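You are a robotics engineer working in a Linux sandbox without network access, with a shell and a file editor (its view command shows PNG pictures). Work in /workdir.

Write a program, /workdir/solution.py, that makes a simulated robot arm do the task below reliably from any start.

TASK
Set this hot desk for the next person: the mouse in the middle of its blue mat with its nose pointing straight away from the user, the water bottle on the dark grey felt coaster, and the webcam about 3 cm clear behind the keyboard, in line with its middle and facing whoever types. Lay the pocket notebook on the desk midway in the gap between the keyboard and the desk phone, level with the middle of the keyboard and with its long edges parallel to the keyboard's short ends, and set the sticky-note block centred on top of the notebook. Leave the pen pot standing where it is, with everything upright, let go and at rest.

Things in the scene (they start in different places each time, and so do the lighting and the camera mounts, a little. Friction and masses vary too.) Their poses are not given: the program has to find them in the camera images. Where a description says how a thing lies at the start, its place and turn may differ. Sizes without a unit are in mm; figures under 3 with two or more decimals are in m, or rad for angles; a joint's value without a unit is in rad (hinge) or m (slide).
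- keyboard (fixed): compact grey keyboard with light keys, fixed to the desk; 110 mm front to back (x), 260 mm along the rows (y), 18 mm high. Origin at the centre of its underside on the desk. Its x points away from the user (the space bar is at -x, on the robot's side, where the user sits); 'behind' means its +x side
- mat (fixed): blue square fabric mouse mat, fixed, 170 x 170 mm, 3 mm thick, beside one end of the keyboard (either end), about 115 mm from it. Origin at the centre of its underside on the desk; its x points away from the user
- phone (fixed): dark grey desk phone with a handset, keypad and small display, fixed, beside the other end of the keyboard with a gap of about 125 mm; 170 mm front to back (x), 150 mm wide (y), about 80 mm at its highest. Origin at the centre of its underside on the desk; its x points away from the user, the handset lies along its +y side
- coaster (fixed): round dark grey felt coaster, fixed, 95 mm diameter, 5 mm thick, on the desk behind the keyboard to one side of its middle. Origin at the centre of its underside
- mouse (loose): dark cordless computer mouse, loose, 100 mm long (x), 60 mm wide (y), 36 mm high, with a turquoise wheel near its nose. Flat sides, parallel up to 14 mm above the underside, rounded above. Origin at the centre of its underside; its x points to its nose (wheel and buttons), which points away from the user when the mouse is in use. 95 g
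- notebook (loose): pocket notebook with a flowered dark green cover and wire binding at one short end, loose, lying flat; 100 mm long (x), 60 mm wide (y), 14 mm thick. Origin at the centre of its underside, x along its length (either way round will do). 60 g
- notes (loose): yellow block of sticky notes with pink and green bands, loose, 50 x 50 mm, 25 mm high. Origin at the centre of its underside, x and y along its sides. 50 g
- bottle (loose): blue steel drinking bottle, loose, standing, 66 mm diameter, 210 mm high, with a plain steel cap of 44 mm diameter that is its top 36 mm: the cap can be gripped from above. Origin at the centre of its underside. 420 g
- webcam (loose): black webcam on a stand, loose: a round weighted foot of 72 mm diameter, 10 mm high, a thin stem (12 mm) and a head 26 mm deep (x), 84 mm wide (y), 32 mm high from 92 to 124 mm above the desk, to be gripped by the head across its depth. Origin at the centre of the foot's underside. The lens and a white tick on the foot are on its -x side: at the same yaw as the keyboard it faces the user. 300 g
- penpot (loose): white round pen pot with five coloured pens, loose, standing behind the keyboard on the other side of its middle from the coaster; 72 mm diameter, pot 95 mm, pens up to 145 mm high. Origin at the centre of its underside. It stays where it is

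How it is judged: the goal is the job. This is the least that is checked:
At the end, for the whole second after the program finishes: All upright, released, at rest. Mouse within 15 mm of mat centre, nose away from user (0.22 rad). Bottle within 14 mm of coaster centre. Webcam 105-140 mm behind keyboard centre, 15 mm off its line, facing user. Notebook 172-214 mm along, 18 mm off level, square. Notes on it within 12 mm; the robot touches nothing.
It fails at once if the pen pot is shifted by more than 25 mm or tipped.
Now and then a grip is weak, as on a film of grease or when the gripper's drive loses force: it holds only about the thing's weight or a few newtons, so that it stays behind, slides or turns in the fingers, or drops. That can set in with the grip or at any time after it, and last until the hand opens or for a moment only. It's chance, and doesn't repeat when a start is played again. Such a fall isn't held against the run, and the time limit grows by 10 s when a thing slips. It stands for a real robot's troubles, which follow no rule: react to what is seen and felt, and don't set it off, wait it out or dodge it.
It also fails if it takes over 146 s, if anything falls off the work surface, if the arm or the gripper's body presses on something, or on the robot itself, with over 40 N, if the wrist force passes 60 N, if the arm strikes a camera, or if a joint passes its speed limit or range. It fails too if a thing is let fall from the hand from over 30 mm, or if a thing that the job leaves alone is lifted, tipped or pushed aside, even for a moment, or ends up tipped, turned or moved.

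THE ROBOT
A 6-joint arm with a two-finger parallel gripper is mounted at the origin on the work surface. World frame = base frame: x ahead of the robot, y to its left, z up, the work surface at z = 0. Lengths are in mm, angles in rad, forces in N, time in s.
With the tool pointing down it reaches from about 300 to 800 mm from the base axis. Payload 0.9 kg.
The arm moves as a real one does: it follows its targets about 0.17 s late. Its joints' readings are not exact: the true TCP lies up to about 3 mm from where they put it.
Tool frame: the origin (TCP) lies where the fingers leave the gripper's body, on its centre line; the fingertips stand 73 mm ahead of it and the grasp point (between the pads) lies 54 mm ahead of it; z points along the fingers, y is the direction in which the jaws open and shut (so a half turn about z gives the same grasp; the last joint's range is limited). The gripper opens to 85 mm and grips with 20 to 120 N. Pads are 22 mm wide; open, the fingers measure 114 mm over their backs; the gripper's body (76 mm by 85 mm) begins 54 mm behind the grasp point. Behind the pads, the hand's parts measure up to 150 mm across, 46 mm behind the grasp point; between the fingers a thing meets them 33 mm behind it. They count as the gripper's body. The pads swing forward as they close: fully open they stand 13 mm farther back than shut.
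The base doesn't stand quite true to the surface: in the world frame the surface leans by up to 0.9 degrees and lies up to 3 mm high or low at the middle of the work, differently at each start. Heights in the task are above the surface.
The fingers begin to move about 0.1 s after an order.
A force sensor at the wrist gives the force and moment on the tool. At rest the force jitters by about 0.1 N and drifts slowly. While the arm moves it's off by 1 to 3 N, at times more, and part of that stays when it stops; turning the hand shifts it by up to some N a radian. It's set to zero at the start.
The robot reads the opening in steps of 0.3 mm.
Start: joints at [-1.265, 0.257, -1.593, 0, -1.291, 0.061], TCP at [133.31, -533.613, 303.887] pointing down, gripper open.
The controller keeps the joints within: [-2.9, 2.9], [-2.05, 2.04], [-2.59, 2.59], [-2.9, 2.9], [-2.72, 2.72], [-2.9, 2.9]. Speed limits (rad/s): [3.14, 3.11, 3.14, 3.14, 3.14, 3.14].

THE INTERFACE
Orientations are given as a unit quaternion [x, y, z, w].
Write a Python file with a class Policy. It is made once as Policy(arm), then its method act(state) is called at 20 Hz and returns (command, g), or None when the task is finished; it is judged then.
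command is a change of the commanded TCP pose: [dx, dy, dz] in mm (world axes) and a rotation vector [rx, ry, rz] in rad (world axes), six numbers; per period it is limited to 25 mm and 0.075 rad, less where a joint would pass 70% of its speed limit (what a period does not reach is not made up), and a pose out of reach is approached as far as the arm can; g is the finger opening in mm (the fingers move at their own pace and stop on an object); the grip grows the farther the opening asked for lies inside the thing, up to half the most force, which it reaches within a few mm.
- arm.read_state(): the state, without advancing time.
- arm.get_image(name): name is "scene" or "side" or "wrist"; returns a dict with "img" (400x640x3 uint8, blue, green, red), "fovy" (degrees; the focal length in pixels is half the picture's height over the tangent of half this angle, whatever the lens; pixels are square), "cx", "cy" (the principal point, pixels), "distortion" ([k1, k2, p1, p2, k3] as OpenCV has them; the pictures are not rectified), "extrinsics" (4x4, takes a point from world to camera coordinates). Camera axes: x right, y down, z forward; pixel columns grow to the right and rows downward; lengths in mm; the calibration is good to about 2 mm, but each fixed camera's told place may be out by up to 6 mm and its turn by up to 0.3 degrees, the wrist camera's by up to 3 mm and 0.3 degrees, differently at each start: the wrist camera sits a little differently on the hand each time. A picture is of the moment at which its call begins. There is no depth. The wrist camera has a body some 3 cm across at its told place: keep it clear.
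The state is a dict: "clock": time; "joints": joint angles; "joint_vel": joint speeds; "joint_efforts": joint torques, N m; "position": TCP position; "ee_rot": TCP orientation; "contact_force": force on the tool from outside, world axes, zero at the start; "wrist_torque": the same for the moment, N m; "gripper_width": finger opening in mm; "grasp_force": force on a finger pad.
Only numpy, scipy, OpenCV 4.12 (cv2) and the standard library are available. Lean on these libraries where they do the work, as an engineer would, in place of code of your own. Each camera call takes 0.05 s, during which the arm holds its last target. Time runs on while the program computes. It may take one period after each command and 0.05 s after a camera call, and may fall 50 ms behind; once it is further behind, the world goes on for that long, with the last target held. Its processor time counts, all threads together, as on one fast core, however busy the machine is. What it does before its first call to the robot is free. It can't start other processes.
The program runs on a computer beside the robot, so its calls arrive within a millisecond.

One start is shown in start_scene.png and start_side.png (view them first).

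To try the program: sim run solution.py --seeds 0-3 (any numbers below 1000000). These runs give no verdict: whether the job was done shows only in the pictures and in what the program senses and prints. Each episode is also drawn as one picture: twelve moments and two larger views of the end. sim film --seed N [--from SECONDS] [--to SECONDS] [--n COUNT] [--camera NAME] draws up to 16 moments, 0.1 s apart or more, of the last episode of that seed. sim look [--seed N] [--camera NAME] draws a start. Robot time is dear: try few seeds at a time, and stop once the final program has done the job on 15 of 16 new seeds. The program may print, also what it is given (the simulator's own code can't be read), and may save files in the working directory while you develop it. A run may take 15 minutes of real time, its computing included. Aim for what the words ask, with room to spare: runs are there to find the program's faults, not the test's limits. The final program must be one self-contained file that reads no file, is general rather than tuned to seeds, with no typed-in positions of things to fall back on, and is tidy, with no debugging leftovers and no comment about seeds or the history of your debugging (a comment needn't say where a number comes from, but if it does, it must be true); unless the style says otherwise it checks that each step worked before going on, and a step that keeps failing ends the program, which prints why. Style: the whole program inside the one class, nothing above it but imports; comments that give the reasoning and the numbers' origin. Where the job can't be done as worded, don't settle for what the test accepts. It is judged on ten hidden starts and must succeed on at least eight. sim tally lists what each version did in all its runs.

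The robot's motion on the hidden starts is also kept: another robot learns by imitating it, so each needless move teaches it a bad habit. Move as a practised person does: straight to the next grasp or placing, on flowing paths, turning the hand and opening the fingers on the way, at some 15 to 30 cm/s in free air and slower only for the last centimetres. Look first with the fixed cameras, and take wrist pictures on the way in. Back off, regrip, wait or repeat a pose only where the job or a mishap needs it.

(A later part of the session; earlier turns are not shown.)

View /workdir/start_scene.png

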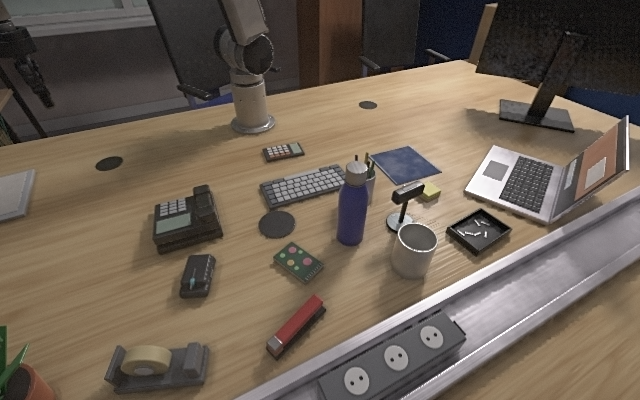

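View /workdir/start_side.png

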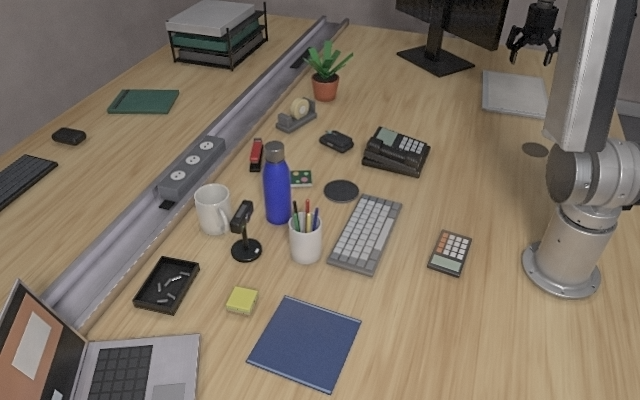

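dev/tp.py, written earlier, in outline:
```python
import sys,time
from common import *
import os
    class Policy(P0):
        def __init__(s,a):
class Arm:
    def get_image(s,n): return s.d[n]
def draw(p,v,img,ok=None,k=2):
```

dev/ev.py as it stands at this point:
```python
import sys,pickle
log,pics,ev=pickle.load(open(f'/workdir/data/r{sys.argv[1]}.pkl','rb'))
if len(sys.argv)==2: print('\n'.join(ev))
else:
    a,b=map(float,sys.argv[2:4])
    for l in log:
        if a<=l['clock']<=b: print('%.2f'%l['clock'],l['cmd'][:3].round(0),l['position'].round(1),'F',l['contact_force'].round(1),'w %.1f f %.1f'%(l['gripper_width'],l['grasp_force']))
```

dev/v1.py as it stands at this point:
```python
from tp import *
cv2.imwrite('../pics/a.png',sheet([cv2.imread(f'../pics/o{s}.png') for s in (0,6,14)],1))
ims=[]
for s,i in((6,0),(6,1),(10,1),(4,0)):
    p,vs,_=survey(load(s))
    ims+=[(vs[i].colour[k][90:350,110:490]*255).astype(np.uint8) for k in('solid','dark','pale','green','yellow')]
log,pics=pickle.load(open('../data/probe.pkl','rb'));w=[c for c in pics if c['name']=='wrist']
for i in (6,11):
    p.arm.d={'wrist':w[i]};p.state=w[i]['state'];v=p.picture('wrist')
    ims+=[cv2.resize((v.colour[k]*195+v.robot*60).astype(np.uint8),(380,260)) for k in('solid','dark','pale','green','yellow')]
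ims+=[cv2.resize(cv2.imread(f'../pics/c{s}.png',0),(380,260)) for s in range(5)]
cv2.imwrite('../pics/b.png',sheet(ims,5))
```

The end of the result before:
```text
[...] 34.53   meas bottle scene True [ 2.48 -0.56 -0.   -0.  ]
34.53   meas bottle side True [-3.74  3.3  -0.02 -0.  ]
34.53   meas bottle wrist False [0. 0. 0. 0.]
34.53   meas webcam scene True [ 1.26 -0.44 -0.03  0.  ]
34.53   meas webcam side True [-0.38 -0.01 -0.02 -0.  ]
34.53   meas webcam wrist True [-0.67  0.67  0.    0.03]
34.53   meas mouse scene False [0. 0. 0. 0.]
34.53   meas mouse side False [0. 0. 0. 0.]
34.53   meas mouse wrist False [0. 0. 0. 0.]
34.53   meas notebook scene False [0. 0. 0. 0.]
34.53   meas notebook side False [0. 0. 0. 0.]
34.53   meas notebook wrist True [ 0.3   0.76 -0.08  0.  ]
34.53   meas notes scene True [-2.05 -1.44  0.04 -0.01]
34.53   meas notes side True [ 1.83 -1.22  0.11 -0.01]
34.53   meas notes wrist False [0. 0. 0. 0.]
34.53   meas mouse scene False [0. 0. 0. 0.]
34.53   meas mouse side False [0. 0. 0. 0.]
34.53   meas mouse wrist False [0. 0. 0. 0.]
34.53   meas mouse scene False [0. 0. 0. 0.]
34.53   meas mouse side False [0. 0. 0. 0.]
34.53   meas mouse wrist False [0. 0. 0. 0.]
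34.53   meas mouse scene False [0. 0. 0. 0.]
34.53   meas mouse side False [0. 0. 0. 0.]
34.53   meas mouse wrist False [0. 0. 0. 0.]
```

```bash
cd /workdir/dev; cat > vp.py <<'E'
from tp import *
from types import SimpleNamespace
def replay(c):
    a=Arm();a.d={c['name']:c};p=Policy(a);p.state=c['state'];p.mean=c['mean'].copy();p.cov=c['cov'].copy();p.standing=dict(c['standing']);p.held=c['held'] and SimpleNamespace(**c['held'])
    return p,p.picture(c['name'])
def rl(s): return pickle.load(open(f'/workdir/data/r{s}.pkl','rb'))
if __name__=='__main__':
    log,pics,ev=rl(sys.argv[1]);ims=[]
    for c in pics:
        if float(sys.argv[2])<=c['state']['clock']<=float(sys.argv[3]):
            p,v=replay(c);im=draw(p,v,c['img'],c['ok'],1)
            cv2.putText(im,'%.2f'%c['state']['clock'],(5,20),0,.7,(0,255,255),2);ims.append(im)
    cv2.imwrite('../pics/a.png',sheet(ims[:12],3))
E
python3 vp.py 0 15.5 26
```

View /workdir/pics/film_26_0.png

View /workdir/pics/a.png

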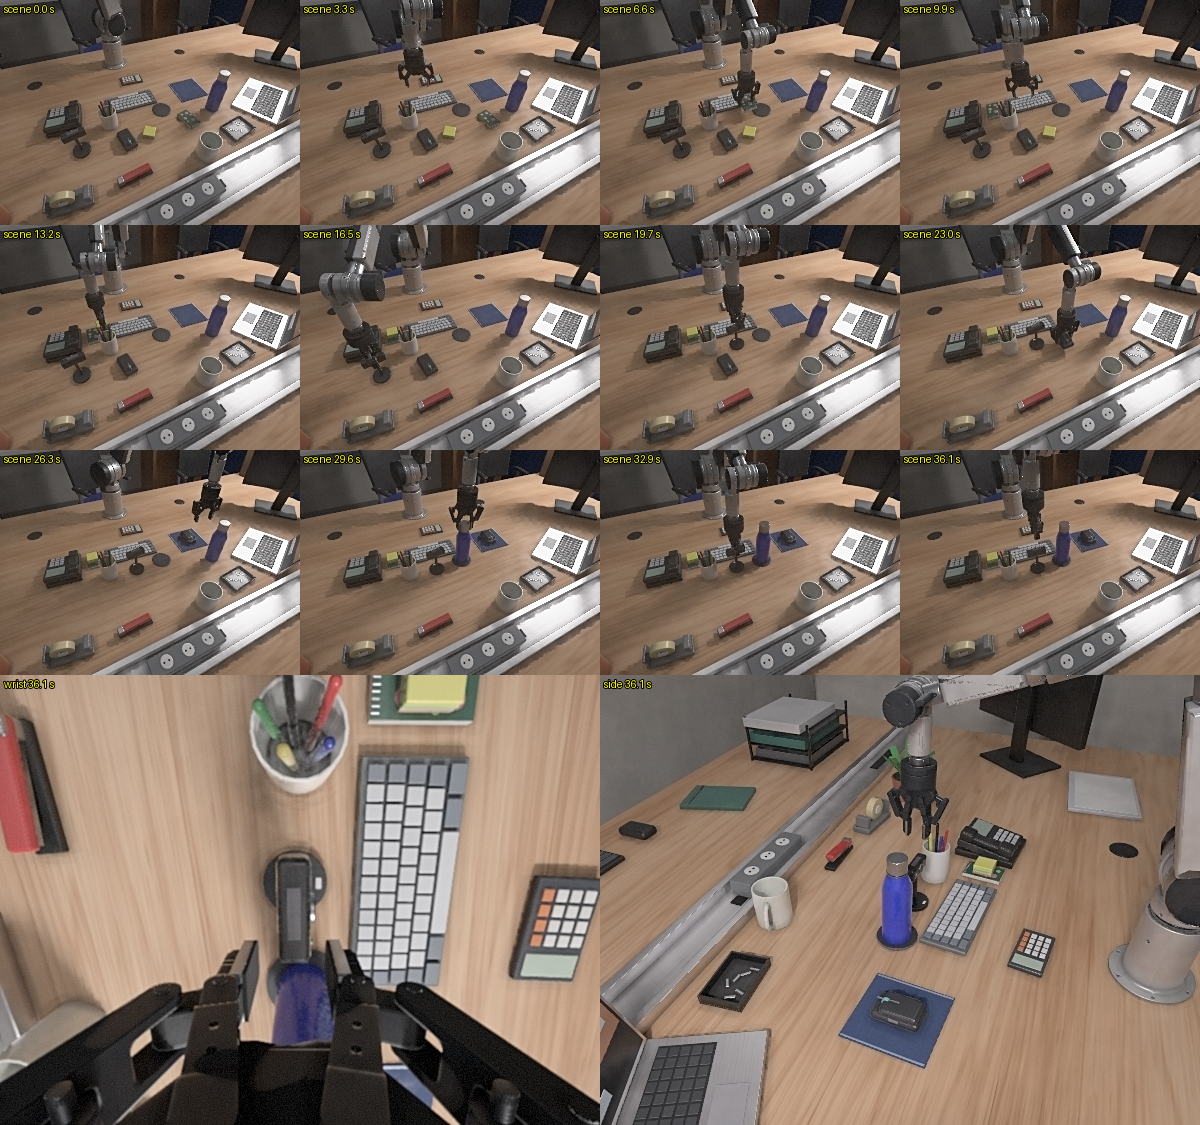

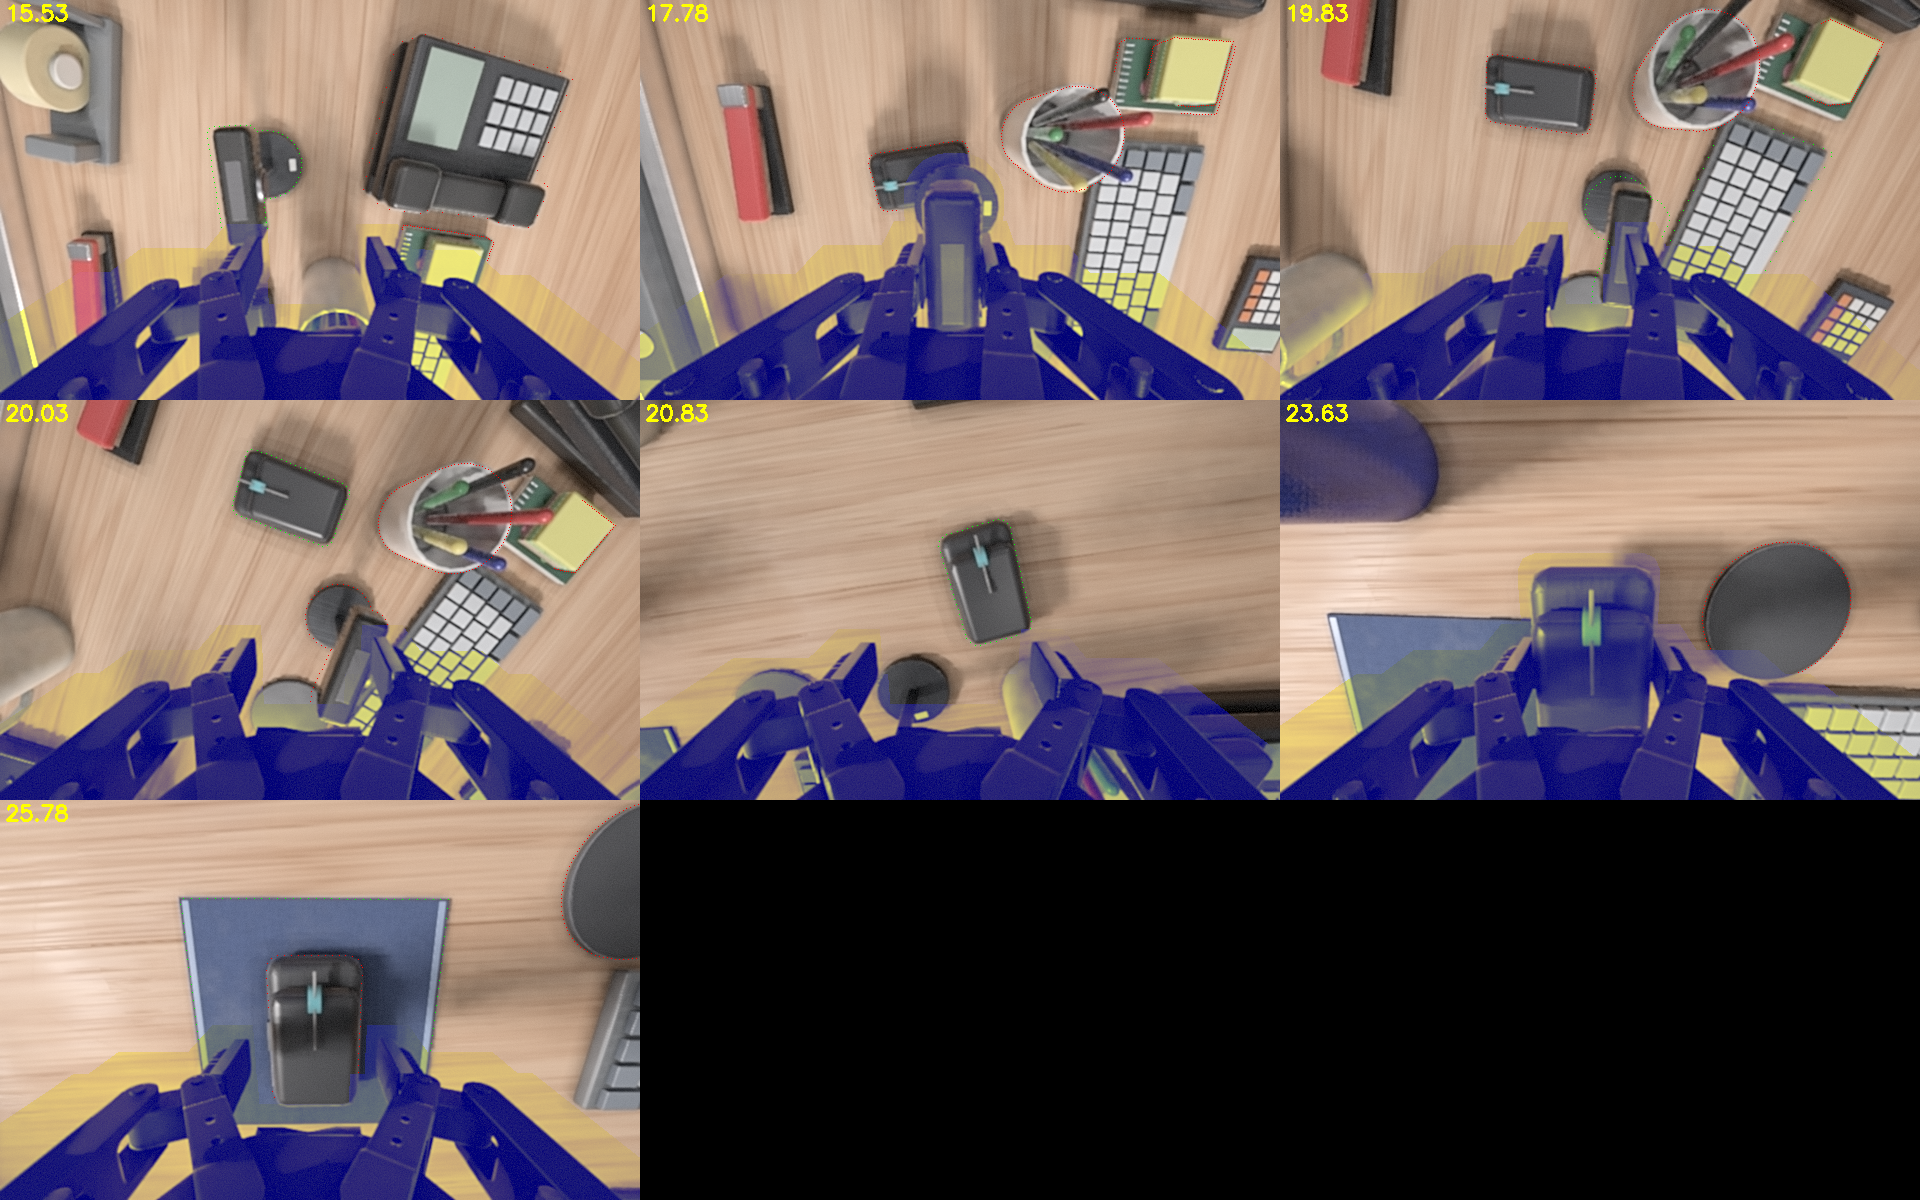

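```bash
cd /workdir/dev; cat > z.py <<'E'
from vp import *
np.set_printoptions(precision=1,suppress=True,linewidth=200)
log,pics=pickle.load(open('../data/probe.pkl','rb'))
p,vs,_=survey(load(0))
def show(): print('desk',p.mean[:3]*[1,1e3,1e3],np.sqrt(np.diag(p.cov))[:3]*[1,1e3,1e3],'wrist',p.mean[p.slot['wrist']]*[1,1,1,1e3,1e3,1e3])
show();res={}
for c in [c for c in pics if c['name']=='wrist'][:17]:
    p.arm.d={'wrist':c};p.state=c['state'];t=time.process_time();v=p.picture('wrist');t1=time.process_time()
    ok=[n for n in p.standing if p.measure(n,v)];t2=time.process_time()
    for n in ok:
        f=p.fit(n,p.apparent(n,v)[0],v,p.hiding(n,v),4,.04);res.setdefault(n,[]).append((f.frame[2],f.cov[2,2]**.5))
print(t1-t,t2-t1);show()
for n in res: print(n,p.frame(n)[:3],' '.join('%.1f(%.1f)'%r for r in res[n]))
log,pics,ev=rl(0)
for c in pics[2::3]: print(c['state']['clock'],c['mean'][:3]*[1,1e3,1e3])
E
OMP_NUM_THREADS=1 python3 z.py; python3 ev.py 0 4.9 6.0;python3 ev.py 0 8 8.9; python3 ev.py 0 24.4 25.3;  python3 ev.py 0 27.6 30
```

```text
desk [0.3 1.5 9.5] [1.8 5.  3.5] wrist [0. 0. 0. 0. 0. 0.]
0.005552442000000157 0.006186441999999959
desk [ 0.7  6.8 10.3] [1.2 2.8 1.5] wrist [ 1.2 -0.7 -0.4  5.5 -4.1 -2. ]
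keyboard [423.  -43.2  -0.7] -0.2(4.7) -2.6(3.0) -0.1(2.0) -0.3(4.8) -4.1(1.8) 0.1(1.3)
penpot [ 529.  -182.8   -1.4] -0.4(3.3) 0.3(2.6) -0.1(8.2) 0.4(3.6) 3.3(1.7)
phone [ 411.3 -369.    -4.1] -11.0(2.9) -6.1(1.4) -9.0(2.5) -8.5(2.5)
coaster [541.3  78.3   1.4] 4.5(3.3) -1.6(5.2) 1.8(8.2) 2.2(6.6) -2.1(6.3) -6.8(5.5) -1.6(1.9) -0.5(2.9) 1.7(2.5) 3.7(1.2)
webcam [ 608.7 -325.5   -2.3] -6.5(1.4) -9.3(3.6) -8.6(2.0) -7.0(2.2)
mouse [ 645.6 -143.2   -0.2] -11.1(4.1) -8.8(4.6) -6.7(3.3) -9.9(4.7) -7.0(2.0) -8.9(3.0) -16.8(5.7) -10.1(2.8)
notes [652.1 -40.8   0.9] -19.8(6.6) -5.0(4.7) -5.1(7.4) -7.2(3.5) -3.3(3.2) -5.2(3.0) -7.4(8.5) -18.2(7.9) -16.3(7.5) -10.1(3.9)
notebook [656.8 164.1   3.1] 3.2(4.2) 3.4(2.3) -1.2(1.8) -2.6(5.4) -0.4(5.7) 2.8(7.9) 3.9(3.7)
bottle [638.7 316.1   4.5] 4.1(2.1) -0.0(3.7)
mat [459.9 292.2   3.1] 5.1(3.4) 5.2(1.2) 3.4(1.9)
3.8833 [0.3 1.5 9.5]
9.1833 [0.8 3.5 8.6]
12.9333 [ 0.6  4.9 10.4]
15.5333 [1.  3.9 8.9]
20.0333 [0.8 3.8 8.7]
25.7833 [0.6 2.6 8.9]
28.6333 [0.6 1.4 9.1]
31.3333 [0.7 1.3 9.1]
34.5333 [0.7 1.3 9.1]
4.93 [658. 164.  77.] [657.  164.   92.9] F [-1.5 -0.6 -0.3] w 80.1 f 0.0
4.98 [658. 164.  76.] [657.5 164.1  88.2] F [-1.4 -1.2 -0.2] w 80.1 f 0.0
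5.03 [658. 164.  75.] [657.8 164.2  84.6] F [-1.7 -1.2 -0.5] w 80.1 f 0.0
5.08 [658. 164.  74.] [658.1 164.3  81.9] F [-1.9 -1.1 -0.6] w 80.1 f 0.0
5.13 [658. 164.  74.] [658.3 164.4  80. ] F [-2.3 -1.2 -0.6] w 80.1 f 0.0
5.18 [658. 164.  74.] [658.5 164.4  78.5] F [-2.  -1.5 -0.2] w 80.1 f 0.0
5.23 [658. 164.  74.] [658.6 164.5  77.4] F [-1.8 -1.3 -0. ] w 80.1 f 0.0
5.28 [658. 164.  74.] [658.7 164.5  76.7] F [-1.8 -1.2 -0.2] w 74.4 f 0.0
5.33 [658. 164.  74.] [658.7 164.5  76.3] F [-1.9 -1.1 -0.1] w 67.3 f 0.0
5.38 [658. 164.  74.] [658.7 164.5  76. ] F [-1.8 -2.9  2. ] w 60.2 f 1.6
5.43 [658. 164.  76.] [659.  164.6  76.5] F [-7.3 -0.4 24.1] w 58.2 f 64.0
5.48 [657. 163.  79.] [659.  164.6  76.5] F [-7.  -0.5 23.2] w 58.2 f 63.7
5.53 [656. 162.  85.] [659.  164.6  76.5] F [-7.  -0.6 23.1] w 58.2 f 63.7
5.58 [654. 159.  91.] [659.  164.6  76.5] F [-4.6 -0.4 13.2] w 58.2 f 62.7
5.63 [650. 153.  96.] [658.8 164.5  76.8] F [-1.6 -1.  -1.2] w 57.9 f 64.0
5.68 [645. 145.  99.] [657.5 164.1  78.2] F [-1.2 -0.5 -1.2] w 57.9 f 64.1
5.73 [637. 136. 101.] [655.3 162.7  81.5] F [-1.2 -0.5 -0.8] w 57.9 f 64.1
5.78 [629. 125. 103.] [652.5 159.4  86.4] F [-1.2 -0.8 -0.5] w 57.9 f 64.1
5.83 [620. 115. 104.] [648.6 153.9  91.5] F [-0.7 -0.7 -0.6] w 57.9 f 64.1
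5.88 [611. 105. 105.] [642.9 146.3  95.8] F [-1.6 -1.3  0.6] w 57.9 f 64.1
5.93 [602.  95. 106.] [636.5 137.6  98.9] F [-0.5 -0.4  0.4] w 57.9 f 64.1
5.98 [593.  86. 108.] [629.  128.  101.2] F [-0.9 -0.6 -0. ] w 57.9 f 64.1
8.03 [ 409. -232.   74.] [ 409.6 -232.1   84.7] F [-1.8 -0.9 -1.3] w 57.9 f 64.1
8.08 [ 409. -232.   74.] [ 409.4 -232.2   81.6] F [-1.7 -0.5 -0.9] w 57.9 f 64.1
8.13 [ 409. -232.   73.] [ 409.4 -232.3   79.4] F [-1.9 -0.9 -1. ] w 57.9 f 64.1
8.18 [ 409. -232.   73.] [ 409.3 -232.4   77.7] F [-1.8 -0.6 -0.8] w 57.9 f 64.1
8.23 [ 409. -232.   72.] [ 409.3 -232.5   76.4] F [-1.8 -0.7 -0.5] w 57.9 f 64.1
8.28 [ 409. -232.   71.] [ 409.3 -232.5   75.4] F [-1.7 -0.7 -0.8] w 57.9 f 64.1
8.33 [ 409. -232.   71.] [ 409.2 -232.6   74.6] F [-1.7 -1.2 -0.5] w 57.9 f 64.1
8.38 [ 409. -232.   70.] [ 409.2 -232.6   73.8] F [-1.9 -0.8 -0.5] w 57.9 f 64.1
8.43 [ 409. -233.   73.] [ 409.2 -232.7   73.3] F [-4.7  2.6 19. ] w 57.9 f 66.2
8.48 [ 409. -233.   73.] [ 409.2 -232.7   73.3] F [-4.5  3.  23. ] w 57.9 f 66.5
8.53 [ 409. -233.   73.] [ 409.2 -232.7   73.3] F [-4.5  3.  23. ] w 57.9 f 66.5
8.58 [ 409. -233.   73.] [ 409.2 -232.7   73.3] F [-4.5  3.  23. ] w 57.9 f 66.5
8.63 [ 409. -233.   73.] [ 409.1 -232.7   73.1] F [-0.3 -1.7  1.1] w 63.9 f 0.0
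8.68 [ 409. -233.   75.] [ 409.  -232.7   73.1] F [-1.3 -0.9  0.5] w 67.9 f 0.0
8.73 [ 409. -233.   79.] [ 409.  -232.7   73.1] F [-1.3  0.1  0.4] w 67.9 f 0.0
8.78 [ 409. -233.   84.] [ 409.  -232.7   73.1] F [-1.6  0.1 -0.1] w 67.9 f 0.0
8.83 [ 409. -233.   91.] [ 408.6 -232.5   73.1] F [-1.8 -0.7 -0.7] w 67.9 f 0.0
8.88 [ 409. -233.  100.] [ 407.7 -232.1   74.2] F [-1.9 -0.7 -0.9] w 67.9 f 0.0
24.43 [464. 293.  80.] [464.4 291.8  85.8] F [-2.  -0.9 -0.9] w 59.6 f 15.1
24.48 [464. 293.  79.] [464.2 291.9  84. ] F [-2.  -0.8 -1.1] w 59.6 f 15.1
24.53 [464. 293.  79.] [464.1 292.   82.8] F [-1.8 -0.9 -0.7] w 59.6 f 15.1
24.58 [464. 293.  78.] [464.1 292.2  81.9] F [-1.7 -0.6 -0.6] w 59.6 f 15.1
24.63 [464. 293.  78.] [464.1 292.3  81.1] F [-1.8 -0.5 -0.9] w 59.6 f 15.1
24.68 [464. 293.  77.] [464.  292.5  80.5] F [-2.  -0.4 -0.7] w 59.6 f 15.1
24.73 [464. 293.  76.] [464.  292.6  79.8] F [-2.1 -0.7 -0.7] w 59.6 f 15.1
24.78 [464. 293.  76.] [464.  292.6  79.3] F [-2.2 -1.3  1.4] w 59.6 f 14.6
24.83 [464. 293.  75.] [464.  292.7  78.8] F [-1.9 -1.2  1.3] w 59.6 f 14.8
24.88 [464. 293.  75.] [464.1 292.8  78.2] F [-1.9 -1.2  1.5] w 59.6 f 15.1
24.93 [464. 293.  74.] [464.  292.9  77.5] F [-1.7 -1.1  1.4] w 59.6 f 15.4
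24.98 [464. 293.  73.] [464.  292.9  76.8] F [-1.8 -1.1  1.6] w 59.6 f 15.5
25.03 [464. 293.  73.] [463.9 292.9  76.1] F [-1.6 -0.9  1.2] w 59.6 f 15.2
25.08 [464. 293.  76.] [463.9 292.9  75.7] F [-2.2 -1.3  9.5] w 59.9 f 16.4
25.13 [464. 293.  76.] [464.1 293.1  75.5] F [-2.4 -1.5 12.8] w 59.9 f 15.9
25.18 [464. 293.  76.] [464.2 293.1  75.5] F [-1.9 -1.1 11.9] w 59.9 f 14.9
25.23 [464. 293.  76.] [464.2 293.1  75.5] F [-1.7 -1.  11.8] w 59.9 f 14.9
25.28 [464. 293.  78.] [464.  293.   75.3] F [-1.6 -0.7  0.9] w 65.6 f 0.0
27.63 [642. 317. 252.] [642.4 316.5 253.2] F [-1.7 -0.4  0.1] w 57.1 f 0.0
27.68 [642. 317. 252.] [642.5 316.5 252.9] F [-1.7 -0.5 -0.2] w 49.4 f 0.0
27.73 [642. 316. 253.] [642.7 316.5 253.2] F [1.5 0.5 4.4] w 42.6 f 63.4
27.78 [642. 316. 257.] [642.7 316.5 253.1] F [-2.7 -1.1 15.9] w 42.6 f 63.6
27.83 [641. 314. 262.] [642.7 316.4 253.1] F [-3.1 -1.  15. ] w 42.6 f 63.6
27.88 [640. 311. 268.] [642.7 316.4 253.1] F [-3.3 -0.5 14.9] w 42.6 f 63.6
27.93 [637. 304. 272.] [642.6 316.2 253.2] F [-1.   1.7  2. ] w 42.6 f 62.5
27.98 [633. 295. 274.] [641.9 315.1 253.9] F [-1.2  0.1 -5.7] w 42.6 f 61.6
28.03 [629. 283. 275.] [640.7 312.8 256.5] F [-1.2  0.7 -5. ] w 42.6 f 61.5
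28.08 [624. 271. 276.] [639.2 308.7 260.6] F [-0.6  0.8 -4.5] w 42.6 f 61.5
28.13 [619. 259. 277.] [636.5 302.3 265.1] F [-0.2  1.5 -4.1] w 42.6 f 61.5
28.18 [614. 247. 277.] [632.5 293.5 268.7] F [-2.   0.4 -4.1] w 42.6 f 61.5
28.23 [609. 234. 278.] [628.4 283.3 271.2] F [-1.9  0.4 -4.4] w 42.6 f 61.5
28.28 [604. 222. 278.] [624.  272.  272.9] F [-1.9  0.  -4.3] w 42.6 f 61.5
28.33 [599. 210. 279.] [619.3 260.2 274.2] F [-1.8  0.5 -4. ] w 42.6 f 61.5
28.38 [594. 197. 280.] [614.4 248.  275.2] F [-1.1 -0.3 -4.1] w 42.6 f 61.5
28.43 [589. 185. 280.] [609.5 235.8 276.1] F [-2.7 -1.  -4.2] w 42.6 f 61.5
28.48 [583. 173. 281.] [604.5 223.5 276.8] F [-2.4 -0.6 -4.8] w 42.6 f 61.5
28.53 [578. 160. 281.] [599.4 211.2 277.6] F [-2.1 -0.9 -4.4] w 42.6 f 61.5
28.58 [573. 148. 282.] [594.4 198.9 278.2] F [-0.9 -0.7 -5. ] w 42.6 f 61.5
28.63 [568. 136. 283.] [589.4 186.6 278.9] F [-1.7 -0.3 -4.7] w 42.6 f 61.5
28.73 [564. 124. 283.] [579.6 163.1 280.4] F [-2.8 -1.9 -4.5] w 42.6 f 61.6
28.78 [559. 114. 284.] [576.  154.2 281.2] F [-2.3 -0.8 -3.6] w 42.6 f 61.6
28.83 [555. 104. 284.] [572.6 145.4 281.5] F [-1.2 -0.8 -4.6] w 42.6 f 61.6
28.88 [552.  95. 283.] [568.5 135.7 281.6] F [-2.6 -0.6 -4.7] w 42.6 f 61.6
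28.93 [549.  88. 281.] [564.1 125.5 281.9] F [-1.2 -0.  -4.4] w 42.6 f 61.6
28.98 [547.  83. 276.] [560.  115.4 282.2] F [-1.1 -0.5 -4.4] w 42.6 f 61.6
29.03 [546.  81. 271.] [556.2 105.9 282.3] F [-1.9 -0.4 -3.9] w 42.6 f 61.6
29.08 [546.  80. 267.] [553.   97.6 281.5] F [-1.8 -1.  -3.4] w 42.6 f 61.6
29.13 [546.  80. 264.] [550.3  90.8 279.3] F [-1.2 -1.4 -3.7] w 42.6 f 61.6
29.18 [546.  80. 262.] [548.4  85.9 275.9] F [-1.7 -1.8 -4.2] w 42.6 f 61.6
29.23 [546.  80. 260.] [547.2  82.9 272. ] F [-1.6 -1.9 -5.1] w 42.6 f 61.6
29.28 [546.  79. 259.] [546.3  81.2 268.7] F [-2.3 -1.1 -5. ] w 42.6 f 61.6
29.33 [545.  79. 258.] [545.9  80.4 266.4] F [-1.6 -0.5 -4.4] w 42.6 f 61.6
29.38 [545.  79. 257.] [545.7  80.  264.8] F [-1.7 -0.6 -4.7] w 42.6 f 61.6
29.43 [545.  79. 257.] [545.7  79.9 263.6] F [-1.6 -0.5 -4. ] w 42.6 f 61.6
29.48 [545.  79. 256.] [545.7  79.8 262.3] F [-1.4 -0.2 -4.4] w 42.6 f 61.6
29.53 [545.  79. 256.] [545.6  79.7 261. ] F [-1.7  0.2 -4.8] w 42.6 f 61.6
29.58 [545.  79. 255.] [545.6  79.6 259.7] F [-1.9 -0.1 -4.5] w 42.6 f 61.6
29.63 [545.  79. 254.] [545.5  79.5 258.6] F [-1.7 -0.3 -5. ] w 42.6 f 61.6
29.68 [545.  79. 254.] [545.5  79.4 257.7] F [-1.6 -0.3 -4.8] w 42.6 f 61.6
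29.73 [545.  79. 253.] [545.5  79.3 256.8] F [-1.6 -0.2 -4.5] w 42.6 f 61.6
29.78 [546.  79. 256.] [545.6  79.2 256.1] F [-3.2 -0.5  3.3] w 42.6 f 62.4
29.83 [546.  79. 256.] [545.7  79.2 256.1] F [-2.8 -0.7  6.3] w 42.6 f 62.6
29.88 [546.  79. 256.] [545.8  79.2 256.1] F [-2.8 -0.5  6.5] w 42.6 f 62.6
29.93 [546.  79. 256.] [545.8  79.1 256.1] F [-2.8 -0.2  6.5] w 42.6 f 62.6
29.98 [546.  79. 258.] [545.7  79.1 256. ] F [-1.   0.1  1.7] w 48.6 f 0.0
```

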